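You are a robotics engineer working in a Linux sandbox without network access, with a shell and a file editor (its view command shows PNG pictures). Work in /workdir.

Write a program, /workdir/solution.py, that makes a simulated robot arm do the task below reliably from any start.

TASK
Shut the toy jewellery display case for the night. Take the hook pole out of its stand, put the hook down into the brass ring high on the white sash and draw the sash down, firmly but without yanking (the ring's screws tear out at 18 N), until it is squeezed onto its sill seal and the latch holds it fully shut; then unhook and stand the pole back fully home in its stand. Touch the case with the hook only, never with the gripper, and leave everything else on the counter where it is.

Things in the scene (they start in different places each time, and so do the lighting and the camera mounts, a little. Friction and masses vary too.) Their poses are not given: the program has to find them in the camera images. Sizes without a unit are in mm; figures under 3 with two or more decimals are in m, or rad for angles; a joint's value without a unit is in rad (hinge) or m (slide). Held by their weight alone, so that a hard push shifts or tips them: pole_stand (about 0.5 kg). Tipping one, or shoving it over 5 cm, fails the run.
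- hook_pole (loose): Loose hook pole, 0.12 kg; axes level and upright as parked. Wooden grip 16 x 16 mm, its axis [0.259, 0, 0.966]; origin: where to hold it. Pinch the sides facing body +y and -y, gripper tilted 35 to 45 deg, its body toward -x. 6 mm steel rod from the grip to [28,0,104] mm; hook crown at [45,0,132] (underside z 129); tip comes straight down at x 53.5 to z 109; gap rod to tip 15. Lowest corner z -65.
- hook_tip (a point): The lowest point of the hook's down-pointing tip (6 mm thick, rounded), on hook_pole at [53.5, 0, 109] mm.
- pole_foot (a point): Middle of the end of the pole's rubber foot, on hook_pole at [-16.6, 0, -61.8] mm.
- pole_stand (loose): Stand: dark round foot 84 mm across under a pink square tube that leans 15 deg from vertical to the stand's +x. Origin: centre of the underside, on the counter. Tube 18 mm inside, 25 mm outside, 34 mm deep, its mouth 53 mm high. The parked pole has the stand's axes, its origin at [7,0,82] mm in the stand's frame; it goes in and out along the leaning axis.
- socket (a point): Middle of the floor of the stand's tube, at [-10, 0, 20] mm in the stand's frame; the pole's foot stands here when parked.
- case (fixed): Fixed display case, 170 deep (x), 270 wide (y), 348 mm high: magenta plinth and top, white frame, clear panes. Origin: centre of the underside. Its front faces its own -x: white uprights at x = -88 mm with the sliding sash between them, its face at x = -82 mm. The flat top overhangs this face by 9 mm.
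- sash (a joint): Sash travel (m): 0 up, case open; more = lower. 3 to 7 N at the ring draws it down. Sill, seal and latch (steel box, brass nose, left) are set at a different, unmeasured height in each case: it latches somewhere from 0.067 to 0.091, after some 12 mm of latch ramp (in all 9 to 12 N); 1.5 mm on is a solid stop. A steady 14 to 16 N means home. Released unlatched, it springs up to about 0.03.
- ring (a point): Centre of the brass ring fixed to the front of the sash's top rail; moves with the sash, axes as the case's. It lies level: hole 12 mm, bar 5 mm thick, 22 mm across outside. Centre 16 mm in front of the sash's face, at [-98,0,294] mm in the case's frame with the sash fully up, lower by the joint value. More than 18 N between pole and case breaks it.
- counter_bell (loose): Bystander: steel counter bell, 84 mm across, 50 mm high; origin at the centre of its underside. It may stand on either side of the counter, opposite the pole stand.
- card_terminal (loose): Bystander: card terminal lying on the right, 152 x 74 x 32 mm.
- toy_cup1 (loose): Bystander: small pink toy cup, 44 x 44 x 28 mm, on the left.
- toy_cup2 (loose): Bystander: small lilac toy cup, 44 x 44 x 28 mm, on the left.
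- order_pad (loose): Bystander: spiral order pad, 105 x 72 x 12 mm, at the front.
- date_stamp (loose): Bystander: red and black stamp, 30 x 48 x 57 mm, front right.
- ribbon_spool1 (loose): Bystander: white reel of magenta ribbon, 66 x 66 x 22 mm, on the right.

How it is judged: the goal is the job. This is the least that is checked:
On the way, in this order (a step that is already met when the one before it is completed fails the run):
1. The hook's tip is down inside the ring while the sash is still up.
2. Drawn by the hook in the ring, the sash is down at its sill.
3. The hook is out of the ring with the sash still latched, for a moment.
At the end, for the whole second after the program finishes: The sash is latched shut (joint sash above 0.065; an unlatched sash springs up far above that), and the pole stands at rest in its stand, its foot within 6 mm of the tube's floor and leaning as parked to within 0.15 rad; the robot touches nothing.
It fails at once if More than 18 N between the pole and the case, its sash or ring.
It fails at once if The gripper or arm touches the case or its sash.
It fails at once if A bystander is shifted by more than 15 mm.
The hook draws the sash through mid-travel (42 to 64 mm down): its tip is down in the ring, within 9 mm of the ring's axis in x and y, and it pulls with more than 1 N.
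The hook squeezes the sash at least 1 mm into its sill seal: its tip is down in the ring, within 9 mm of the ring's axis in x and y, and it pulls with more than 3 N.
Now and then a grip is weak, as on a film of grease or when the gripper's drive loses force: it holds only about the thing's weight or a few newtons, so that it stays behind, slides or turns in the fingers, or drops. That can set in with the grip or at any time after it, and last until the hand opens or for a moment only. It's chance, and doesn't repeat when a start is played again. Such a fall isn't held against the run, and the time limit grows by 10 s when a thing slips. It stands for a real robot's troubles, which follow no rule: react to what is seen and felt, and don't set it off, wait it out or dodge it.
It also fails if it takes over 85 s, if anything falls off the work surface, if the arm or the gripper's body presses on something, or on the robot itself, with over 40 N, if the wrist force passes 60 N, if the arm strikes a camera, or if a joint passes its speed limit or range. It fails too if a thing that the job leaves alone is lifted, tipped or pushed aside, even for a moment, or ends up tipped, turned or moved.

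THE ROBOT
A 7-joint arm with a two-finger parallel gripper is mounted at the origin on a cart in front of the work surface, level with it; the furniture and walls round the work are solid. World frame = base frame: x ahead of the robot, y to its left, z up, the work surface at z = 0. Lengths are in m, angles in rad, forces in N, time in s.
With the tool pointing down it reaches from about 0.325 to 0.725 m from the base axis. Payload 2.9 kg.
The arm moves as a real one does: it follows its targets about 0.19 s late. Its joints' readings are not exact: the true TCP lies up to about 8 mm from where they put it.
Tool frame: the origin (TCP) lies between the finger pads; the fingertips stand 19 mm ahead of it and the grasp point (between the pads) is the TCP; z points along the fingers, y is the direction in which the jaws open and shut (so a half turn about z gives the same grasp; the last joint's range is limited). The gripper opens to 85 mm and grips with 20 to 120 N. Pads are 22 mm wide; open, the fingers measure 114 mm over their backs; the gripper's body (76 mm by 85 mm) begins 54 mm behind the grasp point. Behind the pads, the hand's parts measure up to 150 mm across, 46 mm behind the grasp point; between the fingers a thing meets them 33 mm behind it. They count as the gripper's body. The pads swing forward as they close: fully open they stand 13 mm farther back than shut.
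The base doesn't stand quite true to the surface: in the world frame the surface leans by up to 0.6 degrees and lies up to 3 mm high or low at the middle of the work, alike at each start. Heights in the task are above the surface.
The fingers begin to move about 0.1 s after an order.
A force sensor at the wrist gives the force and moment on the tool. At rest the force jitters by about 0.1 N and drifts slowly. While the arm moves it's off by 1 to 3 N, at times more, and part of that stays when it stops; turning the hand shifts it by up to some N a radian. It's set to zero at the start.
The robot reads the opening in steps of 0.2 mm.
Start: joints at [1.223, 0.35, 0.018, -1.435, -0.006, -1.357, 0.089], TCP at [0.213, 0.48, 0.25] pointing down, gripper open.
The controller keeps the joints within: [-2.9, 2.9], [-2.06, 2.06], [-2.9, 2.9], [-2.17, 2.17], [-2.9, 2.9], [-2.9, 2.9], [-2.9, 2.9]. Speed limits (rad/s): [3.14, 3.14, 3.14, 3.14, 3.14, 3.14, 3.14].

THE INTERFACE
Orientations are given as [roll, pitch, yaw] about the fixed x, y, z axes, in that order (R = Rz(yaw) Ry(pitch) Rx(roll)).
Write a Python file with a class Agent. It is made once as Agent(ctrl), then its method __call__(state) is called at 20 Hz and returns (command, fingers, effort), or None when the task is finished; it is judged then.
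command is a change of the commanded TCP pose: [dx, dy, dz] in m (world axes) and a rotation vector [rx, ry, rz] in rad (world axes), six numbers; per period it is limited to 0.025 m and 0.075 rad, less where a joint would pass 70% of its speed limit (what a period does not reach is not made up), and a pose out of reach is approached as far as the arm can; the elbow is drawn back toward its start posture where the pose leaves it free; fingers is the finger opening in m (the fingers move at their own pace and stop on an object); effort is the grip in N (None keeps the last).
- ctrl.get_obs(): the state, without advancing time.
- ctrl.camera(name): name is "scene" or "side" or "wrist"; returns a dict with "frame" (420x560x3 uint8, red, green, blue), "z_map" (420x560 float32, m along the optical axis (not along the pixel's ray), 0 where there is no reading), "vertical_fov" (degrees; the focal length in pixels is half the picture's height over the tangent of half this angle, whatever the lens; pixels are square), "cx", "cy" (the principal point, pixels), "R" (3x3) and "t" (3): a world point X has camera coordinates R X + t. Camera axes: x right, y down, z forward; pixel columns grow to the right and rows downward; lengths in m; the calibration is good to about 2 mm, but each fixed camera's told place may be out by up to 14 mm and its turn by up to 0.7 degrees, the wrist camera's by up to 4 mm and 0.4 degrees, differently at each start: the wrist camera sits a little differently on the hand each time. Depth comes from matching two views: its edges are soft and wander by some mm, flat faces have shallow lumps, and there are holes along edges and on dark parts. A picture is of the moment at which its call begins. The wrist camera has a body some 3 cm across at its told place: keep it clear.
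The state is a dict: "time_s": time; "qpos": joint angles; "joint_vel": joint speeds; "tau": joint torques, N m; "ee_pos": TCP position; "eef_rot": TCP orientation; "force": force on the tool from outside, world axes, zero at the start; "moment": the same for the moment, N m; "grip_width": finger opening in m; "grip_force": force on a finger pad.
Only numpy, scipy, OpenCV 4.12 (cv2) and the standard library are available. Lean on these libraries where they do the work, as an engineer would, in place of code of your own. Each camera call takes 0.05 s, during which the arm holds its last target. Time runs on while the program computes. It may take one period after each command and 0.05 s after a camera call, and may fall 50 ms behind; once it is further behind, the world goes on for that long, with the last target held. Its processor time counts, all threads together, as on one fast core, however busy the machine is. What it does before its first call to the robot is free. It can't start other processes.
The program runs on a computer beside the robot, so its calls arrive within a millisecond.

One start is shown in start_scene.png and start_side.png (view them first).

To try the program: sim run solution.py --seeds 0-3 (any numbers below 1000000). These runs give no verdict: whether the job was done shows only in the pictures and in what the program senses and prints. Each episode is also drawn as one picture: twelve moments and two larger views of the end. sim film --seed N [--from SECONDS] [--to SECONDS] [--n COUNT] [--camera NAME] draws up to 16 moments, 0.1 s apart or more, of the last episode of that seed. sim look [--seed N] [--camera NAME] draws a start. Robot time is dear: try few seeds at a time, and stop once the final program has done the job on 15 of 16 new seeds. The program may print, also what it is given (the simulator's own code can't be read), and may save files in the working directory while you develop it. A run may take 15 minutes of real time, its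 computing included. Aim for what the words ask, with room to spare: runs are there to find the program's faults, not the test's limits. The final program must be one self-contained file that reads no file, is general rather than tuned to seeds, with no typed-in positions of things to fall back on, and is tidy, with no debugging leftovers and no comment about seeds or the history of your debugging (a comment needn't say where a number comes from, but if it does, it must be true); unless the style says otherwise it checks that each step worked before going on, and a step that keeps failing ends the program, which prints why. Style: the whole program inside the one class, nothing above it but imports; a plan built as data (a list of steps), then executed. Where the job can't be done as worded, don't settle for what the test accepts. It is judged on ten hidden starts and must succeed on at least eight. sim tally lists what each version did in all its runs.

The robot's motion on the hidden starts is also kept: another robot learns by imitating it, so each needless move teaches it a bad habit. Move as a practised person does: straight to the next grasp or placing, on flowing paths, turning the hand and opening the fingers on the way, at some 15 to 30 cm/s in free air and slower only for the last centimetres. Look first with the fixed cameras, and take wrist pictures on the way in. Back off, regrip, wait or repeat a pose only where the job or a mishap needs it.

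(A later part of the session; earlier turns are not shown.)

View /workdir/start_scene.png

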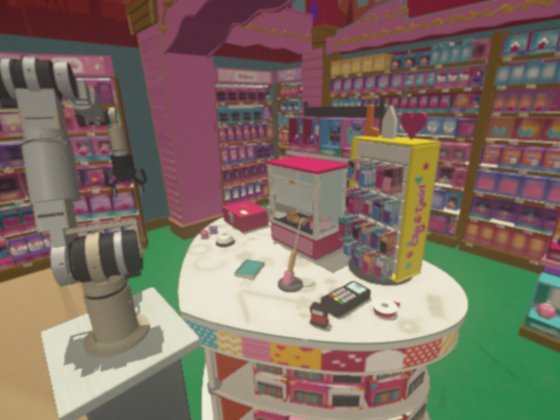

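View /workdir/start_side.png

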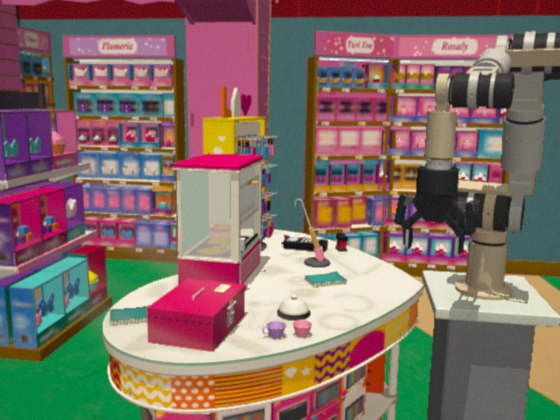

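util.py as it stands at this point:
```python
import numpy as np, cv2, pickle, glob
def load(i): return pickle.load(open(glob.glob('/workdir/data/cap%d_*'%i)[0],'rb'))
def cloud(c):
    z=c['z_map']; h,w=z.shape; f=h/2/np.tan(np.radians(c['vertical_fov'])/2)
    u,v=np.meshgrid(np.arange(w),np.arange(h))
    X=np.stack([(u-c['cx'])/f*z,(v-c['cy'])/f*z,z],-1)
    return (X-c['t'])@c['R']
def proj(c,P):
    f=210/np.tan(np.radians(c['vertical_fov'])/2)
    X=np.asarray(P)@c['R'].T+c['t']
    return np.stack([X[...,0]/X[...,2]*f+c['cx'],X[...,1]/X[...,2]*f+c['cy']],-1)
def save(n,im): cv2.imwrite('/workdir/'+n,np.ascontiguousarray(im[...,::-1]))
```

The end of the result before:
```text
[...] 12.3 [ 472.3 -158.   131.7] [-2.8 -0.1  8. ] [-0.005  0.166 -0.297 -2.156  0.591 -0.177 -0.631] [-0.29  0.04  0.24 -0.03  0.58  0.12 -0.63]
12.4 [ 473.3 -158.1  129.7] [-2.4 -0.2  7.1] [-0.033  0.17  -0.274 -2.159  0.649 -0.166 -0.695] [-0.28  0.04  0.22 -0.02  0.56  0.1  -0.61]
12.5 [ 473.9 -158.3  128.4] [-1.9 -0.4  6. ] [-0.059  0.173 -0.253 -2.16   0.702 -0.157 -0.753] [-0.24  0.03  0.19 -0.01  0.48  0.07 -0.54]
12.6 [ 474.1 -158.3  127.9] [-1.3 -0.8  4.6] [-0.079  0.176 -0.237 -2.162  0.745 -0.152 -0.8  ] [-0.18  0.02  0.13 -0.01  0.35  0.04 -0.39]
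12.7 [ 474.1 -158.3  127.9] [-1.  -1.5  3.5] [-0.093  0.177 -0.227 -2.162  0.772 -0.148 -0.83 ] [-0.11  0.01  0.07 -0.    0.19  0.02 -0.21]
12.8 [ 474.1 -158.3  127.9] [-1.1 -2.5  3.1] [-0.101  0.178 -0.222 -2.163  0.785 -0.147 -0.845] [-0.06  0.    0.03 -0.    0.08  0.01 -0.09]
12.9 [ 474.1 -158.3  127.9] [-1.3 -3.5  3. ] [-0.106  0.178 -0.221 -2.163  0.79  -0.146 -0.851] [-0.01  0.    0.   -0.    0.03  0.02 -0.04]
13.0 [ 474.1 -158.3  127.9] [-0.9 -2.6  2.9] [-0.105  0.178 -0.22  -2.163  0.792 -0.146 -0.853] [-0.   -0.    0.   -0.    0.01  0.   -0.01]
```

```bash
cd /workdir; python3 - <<'E'
from util import *
np.set_printoptions(linewidth=200,suppress=True)
log,pics=pickle.load(open('data/ex0.pkl','rb'))
ims=[]
for c,st in pics[:4]:
    u,v=proj(c,[.635,.03,.294]).astype(int); P=cloud(c)
    hsv=cv2.cvtColor(c['frame'],cv2.COLOR_RGB2HSV)
    m=(hsv[...,0]>12)&(hsv[...,0]<28)&(hsv[...,1]>90)&(hsv[...,2]>110)&(abs(P[...,2]-.294)<.02)
    print(m.sum(),P[m].mean(0)*1000,np.percentile(P[m][:,2],[10,50,90])*1000)
    v,u=np.argwhere(m).mean(0).astype(int); v=max(v,45)
    z=c['z_map'][v-45:v+45,u-45:u+45]; z0=np.median(c['z_map'][m])
    zz=cv2.applyColorMap(np.clip((z-z0+.02)/.06*255,0,255).astype(np.uint8),cv2.COLORMAP_TURBO); zz[z==0]=0
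    ims.append(cv2.resize(np.vstack([c['frame'][v-45:v+45,u-45:u+45],zz]),None,fx=4,fy=4,interpolation=cv2.INTER_NEAREST))
    m=(abs(P[...,2])<.015)&(c['z_map']>0)&(hsv[...,2]>120); Q=P[m]; co=np.linalg.lstsq(np.c_[Q[:,:2]-[.5,0],np.ones(len(Q))],Q[:,2],rcond=None)[0]; print('plane',co)
save('a.png',np.hstack(ims))
ims=[]
for c,st in pics[4:]:
    P=cloud(c).reshape(-1,3);C=c['frame'].reshape(-1,3); m=(np.hypot(P[:,0]-.53,P[:,1]+.165)<.06)&(c['z_map'].ravel()>0)
    im=np.full((1000,700,3),255,np.uint8)
    for z in range(0,240,10): cv2.line(im,(0,950-z*4),(700,950-z*4),(220,220,220) if z%50 else (150,150,150))
    for p,cc in zip(P[m]*1000,C[m]):
        if abs(p[1]+165)<20: cv2.circle(im,(int((p[0]-460)*4),int(950-p[2]*4)),1,tuple(int(x) for x in cc),-1)
        cv2.circle(im,(int(550-(p[1]+165)*4),int(950-p[2]*4)),1,tuple(int(x) for x in cc),-1)
    ims.append(im)
save('b.png',np.hstack(ims))
E
```

View /workdir/a.png

View /workdir/b.png

```text
373 [632.28947014  41.20220606 281.56150793] [279.90036064 281.90566309 282.82789132]
plane [0.00801943 0.0089121  0.00458396]
357 [631.7484037   40.18577467 282.58969647] [279.28132676 283.29604451 284.32532753]
plane [0.01069656 0.0060893  0.00606745]
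630 [631.45621031  39.6370341  282.94463923] [281.45405748 283.2735164  284.17852164]
plane [0.01131705 0.00562235 0.0056954 ]
666 [627.62930585  39.6455553  282.73813449] [281.74936151 282.90906567 283.70095191]
plane [0.01117225 0.00550998 0.0053941 ]
```

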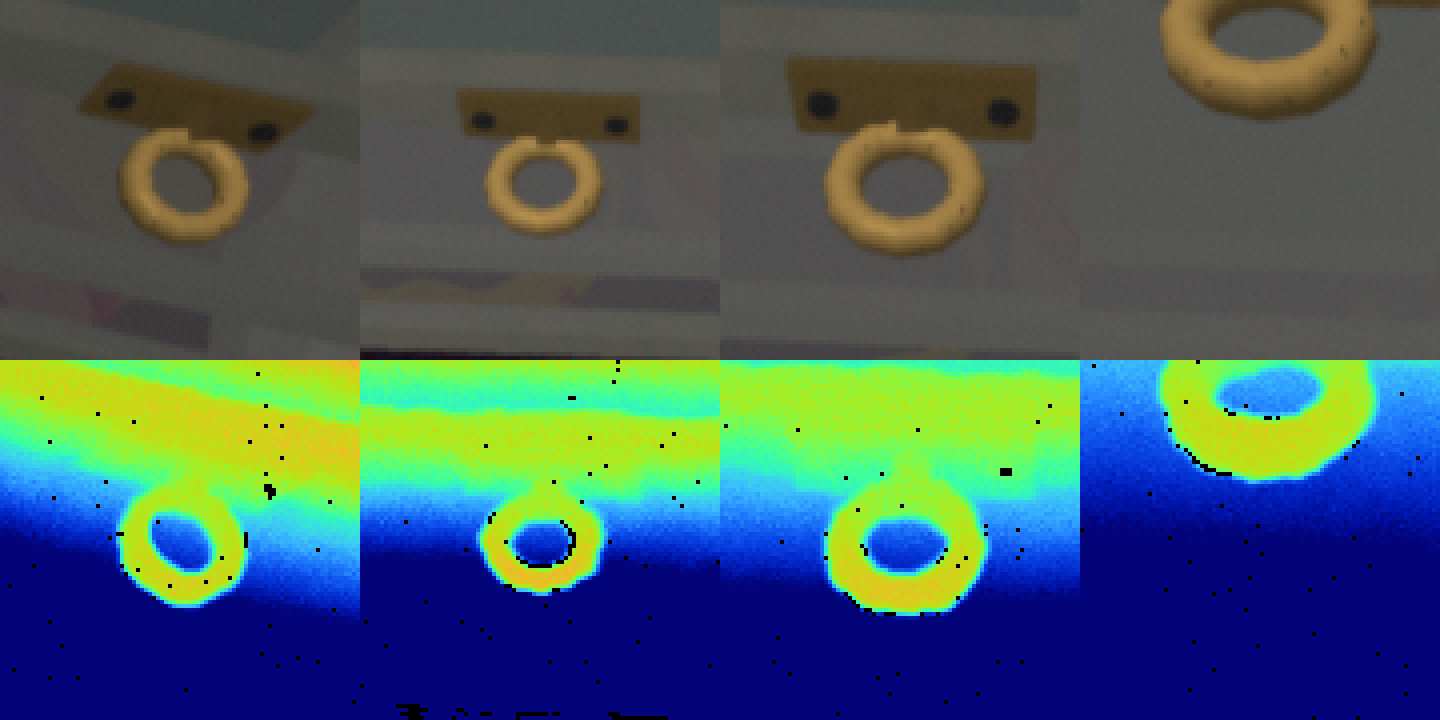

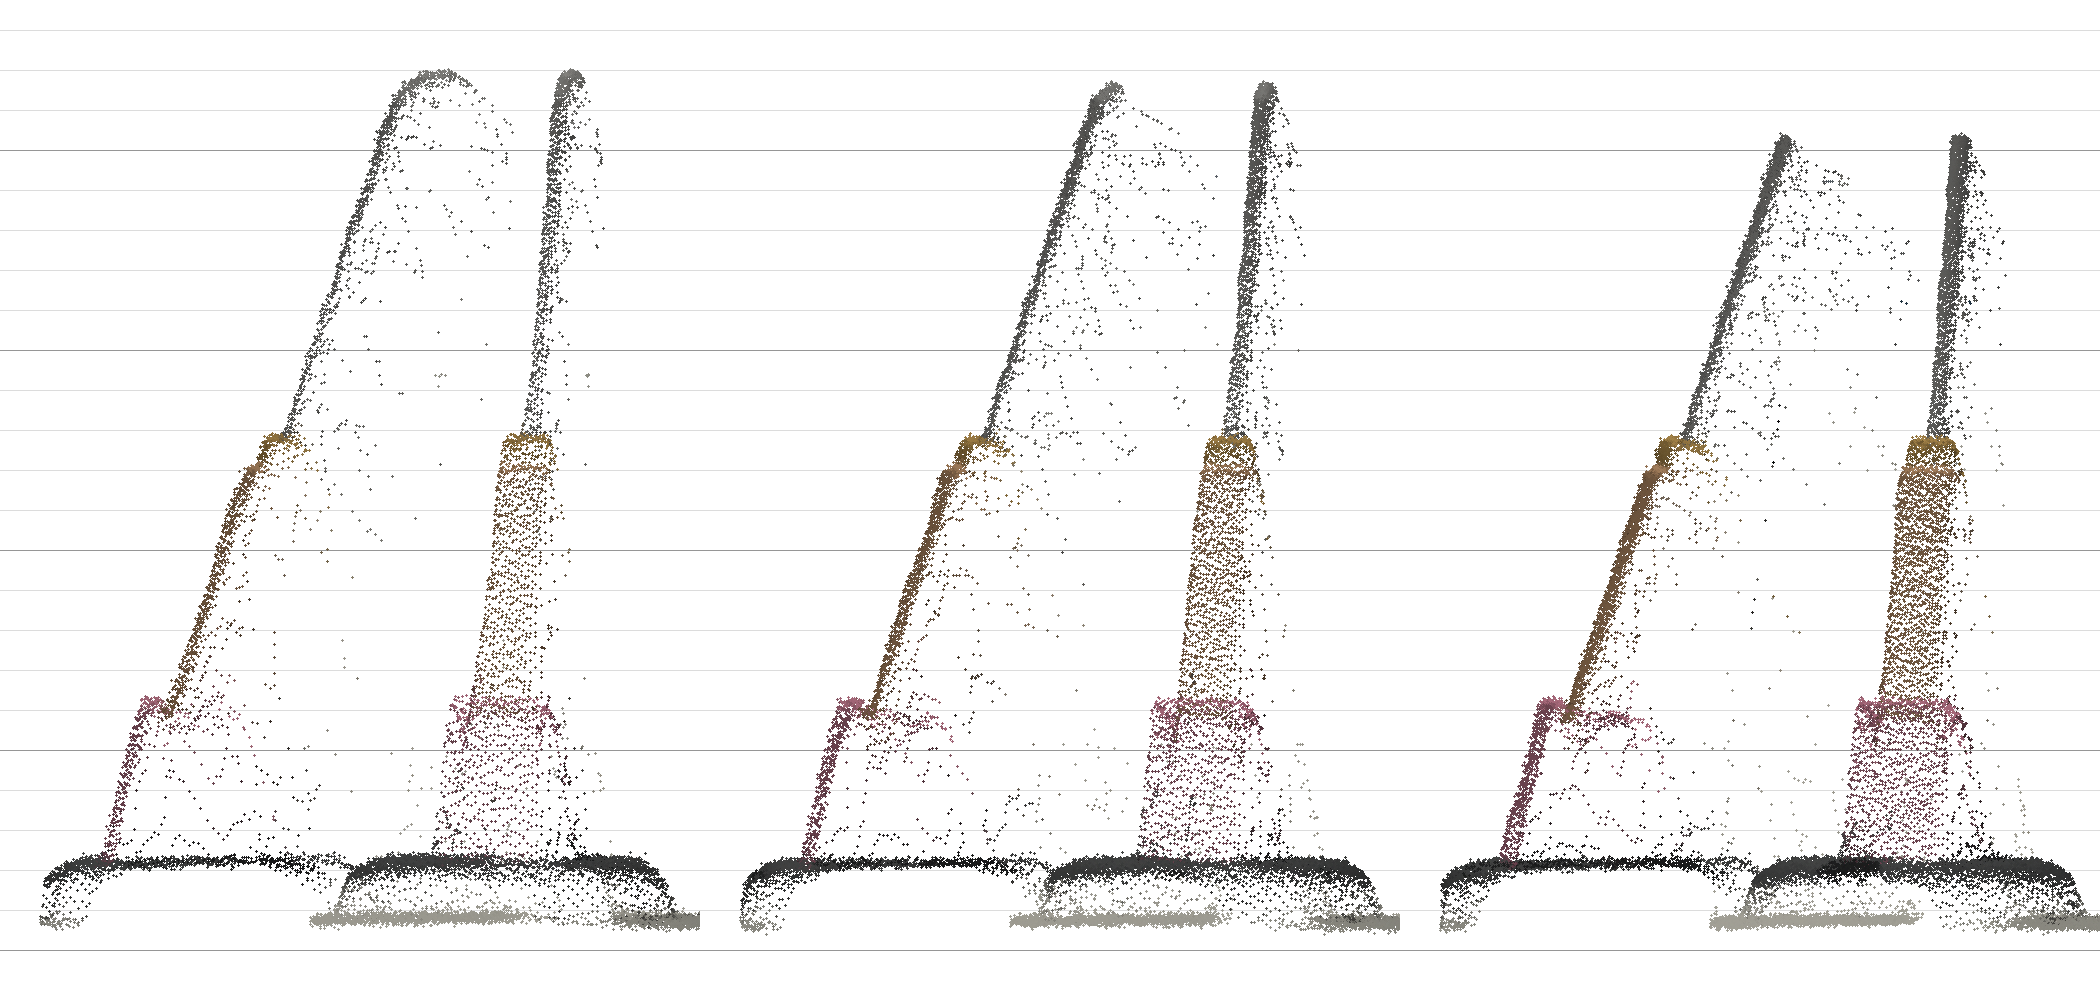

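```bash
cd /workdir; python3 - <<'E'
from util import *
from scipy.optimize import least_squares
from scipy.spatial.transform import Rotation as Ro
np.set_printoptions(linewidth=200,suppress=True,precision=2)
log,pics=pickle.load(open('data/ex0.pkl','rb'))
t=np.array([l[0]['time_s'] for l in log]); x=np.array([l[0]['ee_pos'] for l in log]); c=np.array([l[1] for l in log])
# command issued at t[k] is c[k+1]
tt=np.arange(0,t[-1]+.001,.05); idx=np.searchsorted(t,tt+1e-6)-1; cc=c[np.minimum(idx+1,len(c)-1)]
k=np.round(t/.05).astype(int)
A=[];b=[]
for i,ki in enumerate(k):
    if ki>14:
        for ax in (0,2): A.append(np.r_[[cc[ki-j,ax]-cc[ki-12,ax] for j in range(1,12)],ax==0,ax==2]); b.append(x[i,ax]-cc[ki-12,ax])
w=np.linalg.lstsq(np.array(A),np.array(b),rcond=None)[0]; print(w, np.std(np.array(A)@w-b)*1000)
def sim(a,d):
    y=np.zeros_like(cc); y1=cc[0].copy(); y2=y1.copy()
    for i in range(len(cc)):
        y[i]=y2; y1=y1+a*(cc[i]-y1); y2=y2+d*(y1-y2)
    return y
r=least_squares(lambda p:(sim(p[0],p[1])[k]+p[2:]-x)[15:].ravel()*1000,[.4,.5,0,0,0]); print(r.x[:2],r.x[2:]*1000,r.fun.reshape(-1,3).std(0))
# finger calibration
for i in range(12):
    d=load(i); cam=d['wrist']; st=d['st']; R=Ro.from_euler('xyz',st['eef_rot']).as_matrix()
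    P=(cloud(cam)-st['ee_pos'])@R*1000; z=cam['z_map']
    sm=(cv2.dilate(z,np.ones((3,3)))-cv2.erode(z,np.ones((3,3)))<.008)&(z>0)
    o=[]
    for s in (1,-1):
        m=sm&(abs(P[...,0])<8)&(P[...,2]>-25)&(P[...,2]<0)&(abs(P[...,1]*s-43)<9)
        m2=sm&(P[...,0]>0)&(P[...,0]<20)&(P[...,2]>-15)&(P[...,2]<0)&(abs(P[...,1]*s-48)<9)
        m3=sm&(abs(P[...,0])<15)&(P[...,2]>-15)&(P[...,2]<20)&(abs(P[...,1]*s-46)<9)
        o+=[m.sum(),np.median(P[m][:,1]),np.percentile(P[m2][:,0],85),np.percentile(P[m3][:,2],97)]
    print(np.array(o),(o[1]+o[5])/2)
E
```

```text
[-0.02  0.11  0.18  0.22  0.21  0.22  0.01  0.14  0.2  -0.05 -0.71 -0.    0.  ] 1.1669645857395141
[0.36 0.36] [-0.36 -0.55  2.64] [1.01 2.72 1.57]
[795.    44.95   9.37   0.35 585.   -40.2    9.19  -2.24] 2.3740458716971773
[813.    44.05  11.4    0.6  382.   -41.39  11.6   -1.97] 1.3275658995536936
[1020.     44.53    7.93    2.45  730.    -41.55    8.26   -0.4 ] 1.4943570720590742
[993.    41.17   9.84   1.42 454.   -44.18   9.7   -2.04] -1.5089004922559965
[679.    43.84  12.07   5.14 343.   -41.54  11.8    1.43] 1.1506036985461527
[658.    44.83  13.6    3.49 228.   -40.72  14.02   0.33] 2.0562868846731632
[648.    42.8   11.18   1.44 315.   -42.78  10.94  -1.06] 0.009646224828046002
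[826.    44.92  11.18  -0.7  399.   -40.44  11.17  -3.55] 2.2417612915714926
[794.    42.22  10.2    0.97 459.   -42.97  10.58  -1.02] -0.37673483277178477
[1045.     45.37   11.19    1.5   484.    -40.22   11.45   -1.79] 2.5720134850519685
[976.    44.89   8.19   2.86 774.   -41.23   8.09   0.18] 1.8257411211531824
[670.    41.34   8.97   3.69 526.   -44.23   8.83   1.3 ] -1.4449606978433387
```

```bash
cd /workdir; cat > solution.py <<'E'
from collections import deque
from types import SimpleNamespace

import cv2
import numpy as np
from numpy.linalg import inv, norm
from scipy.optimize import least_squares
from scipy.spatial.transform import Rotation, Slerp


class Agent:
    """Shuts the display case with the hook pole. Poses are 4x4 matrices, units m, rad, N, s."""

    DT = 0.05
    UP = np.array([0.0, 0.0, 1.0])

    # The pole, in its own frame.
    LEAN = np.radians(15)
    AXIS = np.array([np.sin(LEAN), 0.0, np.cos(LEAN)])
    TIP = np.array([0.0535, 0.0, 0.109])
    FOOT = np.array([-0.0166, 0.0, -0.0618])
    WIRE = np.array([[9, 0, 34], [32.5, 0, 121.5], [36.5, 0, 129], [45, 0, 132],
                     [51.5, 0, 128.5], [53.5, 0, 122], [53.5, 0, 112]]) / 1000
    PARKED = np.array([0.007, 0.0, 0.082])
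    TILT = np.radians(36)
    HOLD_ABOVE = 0.004

    class Mishap(Exception):
        """A step did not work."""

    def __init__(self, ctrl):
        self.ctrl = ctrl
        self.script = self.execute()
        self.fingers, self.effort = 0.085, 40.0
        self.trail = None

    def __call__(self, state):
        self.sense(state)
        if self.trail is None:
            self.trail = deque([self.hand] * 5, maxlen=5)
            self.sent, self.sent_at = self.hand, self.now - self.DT
            self.lagged = [self.hand, self.hand]
            self.trim = 0.08
        if next(self.script, "done") == "done":
            return None
        return self.command(), self.fingers, self.effort

    def execute(self):
        plan = [self.survey, self.take_pole, self.hook_ring, self.draw_sash, self.unhook,
                self.park_pole]
        for step in plan:
            try:
                yield from step()
            except self.Mishap as why:
                print(f"{step.__name__}: {why}")
                return

    # ---------------------------------------------------------------- geometry

    @staticmethod
    def pose(position=(0, 0, 0), turn=(0, 0, 0)):
        T = np.eye(4)
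        T[:3, :3], T[:3, 3] = Rotation.from_rotvec(turn).as_matrix(), position
        return T

    @staticmethod
    def place(T, points):
        return points @ T[:3, :3].T + T[:3, 3]

    @staticmethod
    def yaw(T):
        return np.arctan2(-T[0, 1], T[1, 1])

    @staticmethod
    def change(a, b):
        turn = Rotation.from_matrix(b[:3, :3] @ a[:3, :3].T).as_rotvec()
        return np.r_[b[:3, 3] - a[:3, 3], turn]

    def moved(self, T, shift, turn=(0, 0, 0)):
        out = self.pose(T[:3, 3] + shift, turn)
        out[:3, :3] = out[:3, :3] @ T[:3, :3]
        return out

    def between(self, a, b, share):
        step = self.change(a, b) * share
        return self.moved(a, step[:3], step[3:])

    def grasp(self, tilt):
        return (self.pose(self.HOLD_ABOVE * self.AXIS, (0, -tilt, 0))
                @ self.pose(turn=(np.pi, 0, 0)))

    # ---------------------------------------------------------------- motion

    def sense(self, state):
        self.state, self.now = state, state["time_s"]
        self.hand = self.pose(state["ee_pos"],
                              Rotation.from_euler("xyz", state["eef_rot"]).as_rotvec())

    def periods(self):
        return max(1, round((self.now - self.sent_at) / self.DT))

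    def command(self):
        for _ in range(self.periods()):
            self.lagged[0] = self.between(self.lagged[0], self.sent, 0.36)
            self.lagged[1] = self.between(self.lagged[1], self.lagged[0], 0.36)
        mean = np.mean([self.change(self.sent, T) for T in self.trail], axis=0)
        step = mean + self.trim * self.change(self.hand, self.lagged[1])
        scale = 1 / max(1, norm(step[:3]) / 0.0245, norm(step[3:]) / 0.073)
        self.sent = self.moved(self.sent, scale * mean[:3], scale * mean[3:])
        self.sent_at = self.now
        return scale * step

    def glide(self, poses, speed):
        start, samples, done = self.trail[-1], deque(), 1.0
        for goal in poses:
            gap = self.change(start, goal)
            length = max(norm(gap[:3]) / speed, norm(gap[3:]) / 0.9) / self.DT
            while done < length:
                samples.append(self.between(start, goal, done / length))
                done += 1
            start, done = goal, done - length
        samples.append(start)
        while samples:
            for _ in range(min(self.periods(), len(samples))):
                self.trail.append(samples.popleft())
            yield

    def curve(self, corner, goal):
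        start = self.trail[-1]
        return [self.moved(self.between(start, goal, u),
                           2 * u * (1 - u) * (corner - (start[:3, 3] + goal[:3, 3]) / 2))
                for u in np.linspace(0.1, 1, 10)]

    def pause(self, seconds):
        for _ in range(round(seconds / self.DT)):
            self.trail.append(self.trail[-1])
            yield

    # ---------------------------------------------------------------- perception

    def picture(self, name):
        cam = self.ctrl.camera(name)
        hand = self.hand
        depth = cam["z_map"]
        rows, cols = depth.shape
        focal = rows / 2 / np.tan(np.radians(cam["vertical_fov"]) / 2)
        spread = cv2.morphologyEx(depth, cv2.MORPH_GRADIENT, np.ones((3, 3), np.uint8))
        good = depth > 0
        if name == "wrist":
            good &= spread < 0.003 + 0.03 * depth
        v, u = np.nonzero(good)
        z = depth[good]
        rays = np.c_[(u - cam["cx"]) / focal * z, (v - cam["cy"]) / focal * z, z]
        points = (rays - cam["t"]) @ cam["R"]
        if name == "wrist":
            points -= hand[:3, 1] * self.camera_offset
        hue, sat, val = cv2.cvtColor(cam["frame"], cv2.COLOR_RGB2HSV)[good].T
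        self.sense(self.ctrl.get_obs())
        return SimpleNamespace(points=points, hand=hand, good=good, hue=hue, sat=sat, val=val,
                               tan=(hue > 7) & (hue < 28) & (sat > 80),
                               pink=((hue > 152) | (hue < 4)) & (sat > 60))

    @staticmethod
    def blobs(pic, mask):
        image = np.zeros(pic.good.shape, np.uint8)
        image[pic.good] = mask
        _, labels, stats, _ = cv2.connectedComponentsWithStats(image)
        labels, sizes = labels[pic.good][mask], stats[:, cv2.CC_STAT_AREA]
        points = pic.points[mask]
        return [points[labels == k] for k in np.argsort(-sizes) if k and sizes[k] >= 15]

    def level(self, pic):
        x, y, z = pic.points.T
        flat = pic.points[(abs(z) < 0.04) & (x > 0.2) & (np.hypot(x, y) < 0.8) & (pic.sat < 60)][::8]
        basis, keep = np.c_[flat[:, :2], np.ones(len(flat))], np.ones(len(flat), bool)
        for band in (0.015, 0.008, 0.004, 0.004):
            plane = np.linalg.lstsq(basis[keep], flat[keep, 2], rcond=None)[0]
            keep = abs(basis @ plane - flat[:, 2]) < band
        pic.points[:, 2] -= pic.points[:, :2] @ plane[:2] + plane[2]

    @staticmethod
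    def thin(points, count):
        return points[::max(1, len(points) // count)]

    def bar_distance(self, q, low, high, half):
        across = q @ np.cross([0, 1, 0], self.AXIS)
        along = q @ self.AXIS
        d = np.array([abs(across) - half, abs(q[:, 1]) - half,
                      abs(along - (low + high) / 2) - (high - low) / 2])
        return norm(np.maximum(d, 0), axis=0) + np.minimum(d.max(axis=0), 0)

    def grip_distance(self, q):
        return np.minimum(self.bar_distance(q, -0.064, 0.030, 0.008),
                          self.bar_distance(q, 0.028, 0.0385, 0.0065))

    def wire_distance(self, q):
        run = np.diff(self.WIRE, axis=0)
        off = q[:, None] - self.WIRE[:-1]
        share = np.clip((off * run).sum(2) / (run * run).sum(1), 0, 1)
        return norm(off - share[..., None] * run, axis=2).min(1) - 0.003

    def tube_distance(self, q):
        return np.maximum(self.bar_distance(q, -0.070, -0.030, 0.0125),
                          -self.bar_distance(q, -0.064, 0.0, 0.009))

    @staticmethod
    def ring_distance(q):
        return np.hypot(np.hypot(q[:, 0], q[:, 1]) - 0.0085, q[:, 2]) - 0.0025

    def fit(self, guess, parts, slack, scales=(0.004, 0.001)):
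        slack = np.array(slack, float)
        local = [(self.place(inv(guess), points), shape) for points, shape in parts if len(points)]

        def misfit(x):
            T = self.pose(x[:3] * slack[:3], x[3:] * slack[3:])
            return np.concatenate([shape((q - T[:3, 3]) @ T[:3, :3]) for q, shape in local])

        x = np.zeros(6)
        for scale in scales:
            x = least_squares(lambda x: np.r_[np.arcsinh(misfit(x) / scale * 2) / 2, x], x,
                              loss="soft_l1", diff_step=1e-3, xtol=3e-3, ftol=3e-3, max_nfev=10).x
        share = np.mean(abs(misfit(x)) < 0.002)
        return guess @ self.pose(x[:3] * slack[:3], x[3:] * slack[3:]), share

    def find_case(self, pics):
        tops = []
        for pic in pics:
            x, y, z = pic.points.T
            mask = pic.pink & (pic.sat > 130) & (abs(z - 0.345) < 0.012) & (np.hypot(x, y) < 1.0)
            tops += self.blobs(pic, mask)[:1]
        if not tops:
            raise self.Mishap("the case is not in sight")
        top = np.vstack([self.thin(points[:, :2], 300) for points in tops])

        def overhang(x):
            q = (top - x[:2]) @ Rotation.from_euler("z", x[2]).as_matrix()[:2, :2]
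            return np.maximum(abs(q) - [0.085, 0.135], 0).ravel()

        x = least_squares(overhang, np.r_[np.median(top, axis=0), 0], loss="cauchy", f_scale=0.01).x
        return self.pose((x[0], x[1], 0), (0, 0, x[2]))

    def find_parked_pole(self, pics):
        found = []
        for pic in pics:
            x, y, z = pic.points.T
            near = (x > 0.2) & (np.hypot(x, y) < 0.8)
            tube = pic.points[near & pic.pink & (z > 0.02) & (z < 0.055)]
            high = pic.points[near & (z > 0.07) & (z < 0.3)]
            for grip in self.blobs(pic, near & pic.tan & (z > 0.05) & (z < 0.135)):
                middle = np.median(grip, axis=0)
                reach = norm(high[:, :2] - middle[:2], axis=1)
                below = np.sum(norm(tube[:, :2] - middle[:2], axis=1) < 0.035)
                crowd = np.sum((reach > 0.04) & (reach < 0.07))
                if below > 15 and grip[:, 2].min() < 0.065:
                    found.append((min(below, len(grip)) / (10 + crowd), middle))
        if not found:
            raise self.Mishap("the pole is not in sight")
        best = max(found, key=lambda item: item[0])[1]
        middle = np.mean([m for _, m in found if norm(m - best) < 0.05], axis=0)
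        return self.pose((middle[0], middle[1], self.PARKED[2]), (0, 0, self.yaw(self.case) / 2))

    def calibrate_wrist_camera(self):
        self.camera_offset = 0.0
        pic = self.picture("wrist")
        x, y, z = self.place(inv(pic.hand), pic.points).T
        pads = (abs(x) < 0.008) & (z > -0.025) & (z < 0)
        half = self.state["grip_width"] / 2
        faces = [y[pads & (abs(y - side * half) < 0.009)] for side in (1, -1)]
        if min(map(len, faces)) > 30:
            self.camera_offset = np.mean([np.median(face) for face in faces])

    def see_parked_pole(self, rough):
        pic = self.picture("wrist")
        q = self.place(inv(self.pole), pic.points)
        tool = self.place(inv(pic.hand), pic.points)
        free = (tool[:, 2] > 0.025) | (tool[:, 0] > 0.02)
        near = (np.hypot(q[:, 0], q[:, 1]) < 0.09) & (q[:, 2] > -0.06) & (q[:, 2] < 0.15) & free
        grip = near & pic.tan & (q[:, 2] < 0.055)
        if grip.sum() < 60:
            raise self.Mishap("the wrist camera does not see the pole")
        guess = self.pole
        if rough:
            middle = np.median(q[grip], axis=0)
            guess = guess @ self.pose((middle[0] + 0.005, middle[1], 0))
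            q = self.place(inv(guess), pic.points)
        off = norm(np.cross(q, self.AXIS), axis=1)
        wire = near & ~pic.tan & ~pic.pink & (q[:, 2] > 0.05) & (off < (0.04 if rough else 0.028))
        tube = near & pic.pink & (q[:, 2] < -0.015) & (off < 0.03)
        parts = [(self.thin(pic.points[grip & (off < 0.025)], 150), self.grip_distance),
                 (self.thin(pic.points[wire], 100), self.wire_distance)]
        tube = [(self.thin(pic.points[tube], 150), self.tube_distance)]
        upright = self.pose(guess[:3, 3], (0, 0, self.yaw(guess)))
        both, share = self.fit(upright, parts + tube, [0.01, 0.01, 0.01, 0.01, 0.03, 0.3])
        self.pole = both
        self.note("parked", both, share)
        return both

    def see_held_pole(self):
        pic = self.picture("wrist")
        tool = self.place(inv(pic.hand), pic.points)
        q = self.place(inv(self.held), tool)
        slab = abs(q[:, 1]) < 0.012
        tool, q, tan = tool[slab], q[slab], pic.tan[slab]
        grip = tan & (self.grip_distance(q) < 0.015)
        wire = ~tan & (tool[:, 0] > 0.025) & (self.wire_distance(q) < 0.015)
        parts = [(self.thin(tool[grip], 150), self.grip_distance),
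                 (self.thin(tool[wire], 150), self.wire_distance)]
        self.held, share = self.fit(self.held, parts, [0.01, 0.003, 0.01, 0.02, 0.1, 0.01])
        self.note("held", self.grasp(self.TILT) @ self.held, share)
        return pic

    def see_ring(self, pic, window):
        q = self.place(inv(self.ring), pic.points)
        pole = self.place(inv(pic.hand @ self.held), pic.points)
        near = (norm(q, axis=1) < window) & pic.tan & (norm(pole, axis=1) > 0.05)
        if near.sum() < 80:
            return False
        q = q[near]
        front = q[q[:, 0] < np.percentile(q[:, 0], 3) + 0.012]
        guess = self.ring @ self.pose(np.median(front, axis=0) + [0.006, 0, -0.002])
        q = self.place(inv(guess), pic.points[near])
        bar = pic.points[near][(q[:, 0] < 0.008) & (norm(q, axis=1) < 0.02)]
        self.ring, share = self.fit(guess, [(self.thin(bar, 300), self.ring_distance)],
                                    [0.01, 0.01, 0.01, 0, 0, 0])
        self.note("ring", self.ring, share)
        return True

    def note(self, *args):
        pass

    # ---------------------------------------------------------------- steps

    def survey(self):
        pics = [self.picture("scene"), self.picture("side")]
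        for pic in pics:
            self.level(pic)
        self.case = self.find_case(pics)
        self.pole = self.find_parked_pole(pics)
        self.ring = self.case @ self.pose((-0.098, 0, 0.284))
        self.calibrate_wrist_camera()
        self.note("case", self.case, 0)
        self.note("pole", self.pole, 0)
        yield

    def take_pole(self):
        def above(back, up, tilt):
            return self.pole @ self.pose((-back, 0, up)) @ self.grasp(tilt)

        goal = above(0.045, 0.12, self.TILT - 0.12)
        a, b = self.hand[:3, 3], goal[:3, 3]
        corner = (a + b) / 2
        corner[:2] *= (norm(a[:2]) + norm(b[:2])) / norm(corner[:2]) - 1
        corner[2] = max(a[2], b[2]) + 0.03
        yield from self.glide(self.curve(corner, goal), 0.28)
        yield from self.glide([above(0.035, 0.09, self.TILT - 0.08)], 0.15)
        self.see_parked_pole(True)
        yield from self.glide([above(0.015, 0.04, self.TILT - 0.02)], 0.13)
        self.see_parked_pole(False)
        self.fingers = 0.045
        yield from self.glide([above(0.0, 0.0, self.TILT)], 0.09)
        yield from self.pause(0.4)
        self.fingers, self.effort = 0.0, 100.0
        yield from self.pause(0.6)
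        self.held = inv(self.grasp(self.TILT))
        pic = self.see_held_pole()
        self.home = pic.hand @ self.held
        self.note("home", self.home, 0)
        axis = self.home[:3, :3] @ self.AXIS
        yield from self.glide([self.moved(self.trail[-1], 0.055 * axis)], 0.1)

    def tip_at(self, back, up):
        return self.ring @ self.pose(np.array([-back, 0, up]) - self.TIP) @ inv(self.held)

    def hook_ring(self):
        goal = self.tip_at(0.045, 0.08)
        corner = self.trail[-1][:3, 3] + [-0.01, 0, 0.1]
        self.see_held_pole()
        yield from self.glide(self.curve(corner, goal), 0.25)
        self.see_ring(self.see_held_pole(), 0.06)
        yield from self.glide([self.tip_at(0.03, 0.06)], 0.1)
        self.see_ring(self.see_held_pole(), 0.025)
        yield from self.glide([self.tip_at(0.02, 0.04)], 0.08)
        self.see_ring(self.see_held_pole(), 0.025)
        yield from self.glide([self.tip_at(0.006, 0.014), self.tip_at(0, 0.008)], 0.06)
        yield from self.pause(0.3)
        self.zero = self.state["force"].copy()
        for k in range(24):
            if norm(self.state["force"] - self.zero) > 4:
                raise self.Mishap("hit")
            yield from self.glide([self.tip_at(0, 0.007 - 0.001 * k)], 0.03)

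    def draw_sash(self):
        self.trim = 0
        for k in range(500):
            pull = (self.state["force"] - self.zero)[2]
            speed = 0.02 if k < 20 else min(0.008, 0.0006 * (14 - pull))
            self.trail.append(self.moved(self.trail[-1], -self.UP * speed * self.DT))
            yield
            if pull > 13.5:
                break
        yield from self.pause(1.0)

    def unhook(self):
        self.see_held_pole()
        yield from self.glide([self.moved(self.trail[-1], self.UP * 0.032)], 0.03)
        self.trim = 0.08
        yield from self.glide([self.moved(self.trail[-1], self.ring[:3, :3] @ [-0.04, 0, 0.04])], 0.1)
        yield from self.pause(0.3)
        self.ring = self.moved(self.ring, (0, 0, self.place(self.hand @ self.held, self.TIP)[2] - 0.055 - self.ring[2, 3]))
        self.see_ring(self.see_held_pole(), 0.04)

    def park_pole(self):
        def out(s):
            return self.home @ self.pose(s * self.AXIS) @ inv(self.held)

        yield from self.glide([out(0.08)], 0.22)
        self.see_held_pole()
        yield from self.glide([out(0.05)], 0.08)
        self.see_held_pole()
        yield from self.pause(0.5)
        self.see_held_pole()
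        self.zero = self.state["force"].copy()
        for k in range(50):
            if norm(self.state["force"] - self.zero) > 4:
                print("touch", 49 - k)
                break
            yield from self.glide([out(0.049 - 0.001 * k)], 0.03)
        yield from self.pause(0.3)
        self.fingers = 0.06
        yield from self.pause(0.5)
        yield from self.glide([self.moved(self.trail[-1], (-0.03, 0, 0.07))], 0.15)
        yield from self.pause(0.3)
E
cat > devtail.py <<'E'

import pickle, time, os
Base=Agent
class Spy:
    def __init__(s,c,a): s.c=c; s.a=a
    def get_obs(s): return s.c.get_obs()
    def camera(s,n):
        r=s.c.camera(n); s.a.pics.append((n,r,s.a.state)); s.a.t0=time.process_time(); return r
class Agent(Base):
    def __init__(s,ctrl):
        s.pics=[]; s.log=[]; s.notes=[]
        super().__init__(Spy(ctrl,s))
    def note(s,name,T=None,share=0):
        s.notes.append((s.now,name,T,share,len(s.pics)-1))
        if T is None: print('%.2f'%s.now,name); return
        print('%.2f'%s.now,name,(T[:3,3]*1000).round(1),np.degrees(Rotation.from_matrix(T[:3,:3]).as_euler('xyz')).round(1),np.round(share,2),'pic',len(s.pics)-1,'cpu %.0f'%((time.process_time()-s.t0)*1000))
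    def __call__(s,st):
        try: r=super().__call__(st)
        except Exception:
            import traceback; traceback.print_exc(); r=None
        s.log.append((st,s.sent,getattr(s,'lagged',[None,None])[1],s.fingers,getattr(s,'zero',None),getattr(s,'held',None)))
        if r is None:
            key=np.round(s.pics[0][1]['t'],6).tobytes().hex()[:10]
            pickle.dump((s.log,s.pics,s.notes),open('/workdir/data/run_%s.pkl'%key,'wb')); print('saved',key)
        return r
E
cat > off.py <<'E'
from util import *
import sys,time
np.set_printoptions(linewidth=200,suppress=True)
from solution import Agent
from scipy.spatial.transform import Rotation as Ro
class C:
    def camera(s,n): return s.d[n]
    def get_obs(s): return s.d['st']
def mk():
    c=C(); a=Agent(c)
    def note(name,T=None,share=0):
        if T is None: print(name)
        else: print(' ',name,(T[:3,3]*1000).round(1),np.degrees(Ro.from_matrix(T[:3,:3]).as_euler('xyz')).round(1),np.round(share,2))
    a.note=note
    return c,a
if __name__=='__main__':
  for i in range(11,-1,-1):
    c,a=mk(); c.d=load(i); a.sense(c.d['st']); t=time.time(); print(i); next(a.survey()); print('  t',time.time()-t)
  log,pics=pickle.load(open('data/ex0.pkl','rb'))
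  for k,(p,st) in enumerate(pics):
    c.d={'wrist':p,'st':st}; a.sense(st); t=time.time()
    if k>=4: a.see_parked_pole(k==4)
    else: a.held=np.eye(4); a.see_ring(a.picture('wrist'),.06)
    print(time.time()-t)
E
OMP_NUM_THREADS=1 python3 off.py
```

```text
11
  case [746.2  37.1   0. ] [ 0.   0.  -6.5] 0
  pole [ 501.4 -196.8   82. ] [ 0.   0.  -3.2] 0
  t 0.251065731048584
10
  case [695.1  53.3   0. ] [ 0.   0.  -8.5] 0
  pole [533.4 279.5  82. ] [ 0.   0.  -4.3] 0
  t 0.1339430809020996
9
  case [732.8  32.2   0. ] [0.  0.  3.2] 0
  pole [473.1 269.3  82. ] [0.  0.  1.6] 0
  t 0.21428799629211426
8
  case [708.  83.   0.] [0.  0.  4.7] 0
  pole [480.2 259.9  82. ] [0.  0.  2.3] 0
  t 0.12907886505126953
7
  case [712.7  45.4   0. ] [ 0.   0.  -1.8] 0
  pole [507.7 258.3  82. ] [ 0.   0.  -0.9] 0
  t 0.13840198516845703
6
  case [725.3  96.    0. ] [ 0.   0.  -5.2] 0
  pole [ 488.7 -161.5   82. ] [ 0.   0.  -2.6] 0
  t 0.1858656406402588
5
  case [735.   77.9   0. ] [ 0.   0.  -3.5] 0
  pole [474.2 298.2  82. ] [ 0.   0.  -1.7] 0
  t 0.17712116241455078
4
  case [737.9  48.1   0. ] [ 0.   0.  -8.2] 0
  pole [ 505.1 -196.7   82. ] [ 0.   0.  -4.1] 0
  t 0.14882898330688477
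3
  case [719.2  84.8   0. ] [0.  0.  8.3] 0
  pole [ 486.5 -191.8   82. ] [0.  0.  4.2] 0
  t 0.13473796844482422
2
  case [701.9  38.2   0. ] [ 0.   0.  -6.9] 0
  pole [ 508.9 -165.1   82. ] [ 0.   0.  -3.5] 0
  t 0.14999938011169434
1
  case [693.9  29.3   0. ] [0.  0.  0.6] 0
  pole [ 472.3 -188.1   82. ] [0.  0.  0.3] 0
  t 0.13892841339111328
0
  case [727.5  26.9   0. ] [ 0.   0.  -7.9] 0
  pole [ 517.  -165.6   82. ] [ 0.  0. -4.] 0
  t 0.12903976440429688
  ring [633.   43.1 280. ] [ 0.   0.  -7.9] 1.0
0.057906150817871094
  ring [632.5  42.8 281.5] [ 0.   0.  -7.9] 1.0
0.05654311180114746
  ring [633.   41.8 281.4] [ 0.   0.  -7.9] 1.0
0.05702519416809082
  ring [633.2  41.4 280.9] [ 0.   0.  -7.9] 1.0
0.0541377067565918
  parked [ 520.9 -154.6   89.1] [  0.2   4.3 -14.7] 0.96
0.14578890800476074
  parked [ 521.4 -154.4   89.7] [  0.5   4.4 -14.8] 1.0
0.11205792427062988
  parked [ 521.4 -155.3   89.2] [  0.6   4.2 -14. ] 1.0
0.11150145530700684
```

```bash
cd /workdir; cat > go.sh <<'E'
#!/bin/bash
cat solution.py devtail.py ${2:-} > dev.py; sim run dev.py --seeds $1
E
chmod +x go.sh; ./go.sh 0-0
```

```text
seed 0: ran (30.87 s, 0.17 s of it while the program computed)
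  peaks (forces smoothed over 0.04 s; joint_speed as a share of its limit): {'wrist_N': 24.83, 'joint_speed': 0.37}
  printed:
    0.15 case [727.6  27.9   0. ] [ 0.   0.  -7.9] 0 pic 2 cpu 63
    0.15 pole [ 517.3 -166.3   82. ] [ 0.  0. -4.] 0 pic 2 cpu 63
    3.25 parked [ 520.9 -156.5   89.1] [ -0.6   4.1 -15.2] 0.95 pic 3 cpu 313
    3.65 parked [ 521.1 -156.9   89. ] [  0.4   4.1 -12.7] 0.99 pic 4 cpu 182
    5.15 held [ 0.5 -0.3  1.2] [-0.2  0.   0. ] 0.99 pic 5 cpu 79
    5.15 home [ 522.4 -154.6   88.7] [  0.2   4.2 -12.6] 0 pic 5 cpu 79
    5.70 held [ 0.3 -0.1  1.2] [-0.1  0.1  0. ] 1.0 pic 6 cpu 111
    6.80 held [ 0.4 -0.2  1.3] [-0.2  0.1  0. ] 1.0 pic 7 cpu 74
    6.80 ring [632.8  41.7 281.3] [ 0.   0.  -7.9] 0.99 pic 7 cpu 106
    7.10 held [ 0.4 -0.2  1.2] [-0.2  0.   0. ] 1.0 pic 8 cpu 142
    7.10 ring [633.1  42.  280.5] [ 0.   0.  -7.9] 1.0 pic 8 cpu 174
    7.40 held [ 0.4 -0.4  1.3] [-0.2  0.   0. ] 1.0 pic 9 cpu 75
    7.40 ring [633.3  41.9 280.3] [ 0.   0.  -7.9] 1.0 pic 9 cpu 107
    22.70 held [ 0.4 -0.2  1.3] [-0.2 -0.   0. ] 1.0 pic 10 cpu 120
    24.70 held [ 0.5 -0.3  1.4] [-0.2  0.   0. ] 1.0 pic 11 cpu 80
    24.70 ring [634.   42.4 220.5] [ 0.   0.  -7.9] 1.0 pic 11 cpu 128
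    25.72 held [ 0.4 -0.4  1.2] [-0.3  0.   0.1] 1.0 pic 12 cpu 79
    26.12 held [ 0.5 -0.4  1.3] [-0.2 -0.   0.1] 1.0 pic 13 cpu 71
    26.67 held [ 0.5 -0.6  1.3] [-0.4 -0.1  0.1] 1.0 pic 14 cpu 127
    touch 26
    saved c6fd47a643
seed 0 drawn, picture: /workdir/pics/film_15_0.png
1 run
```

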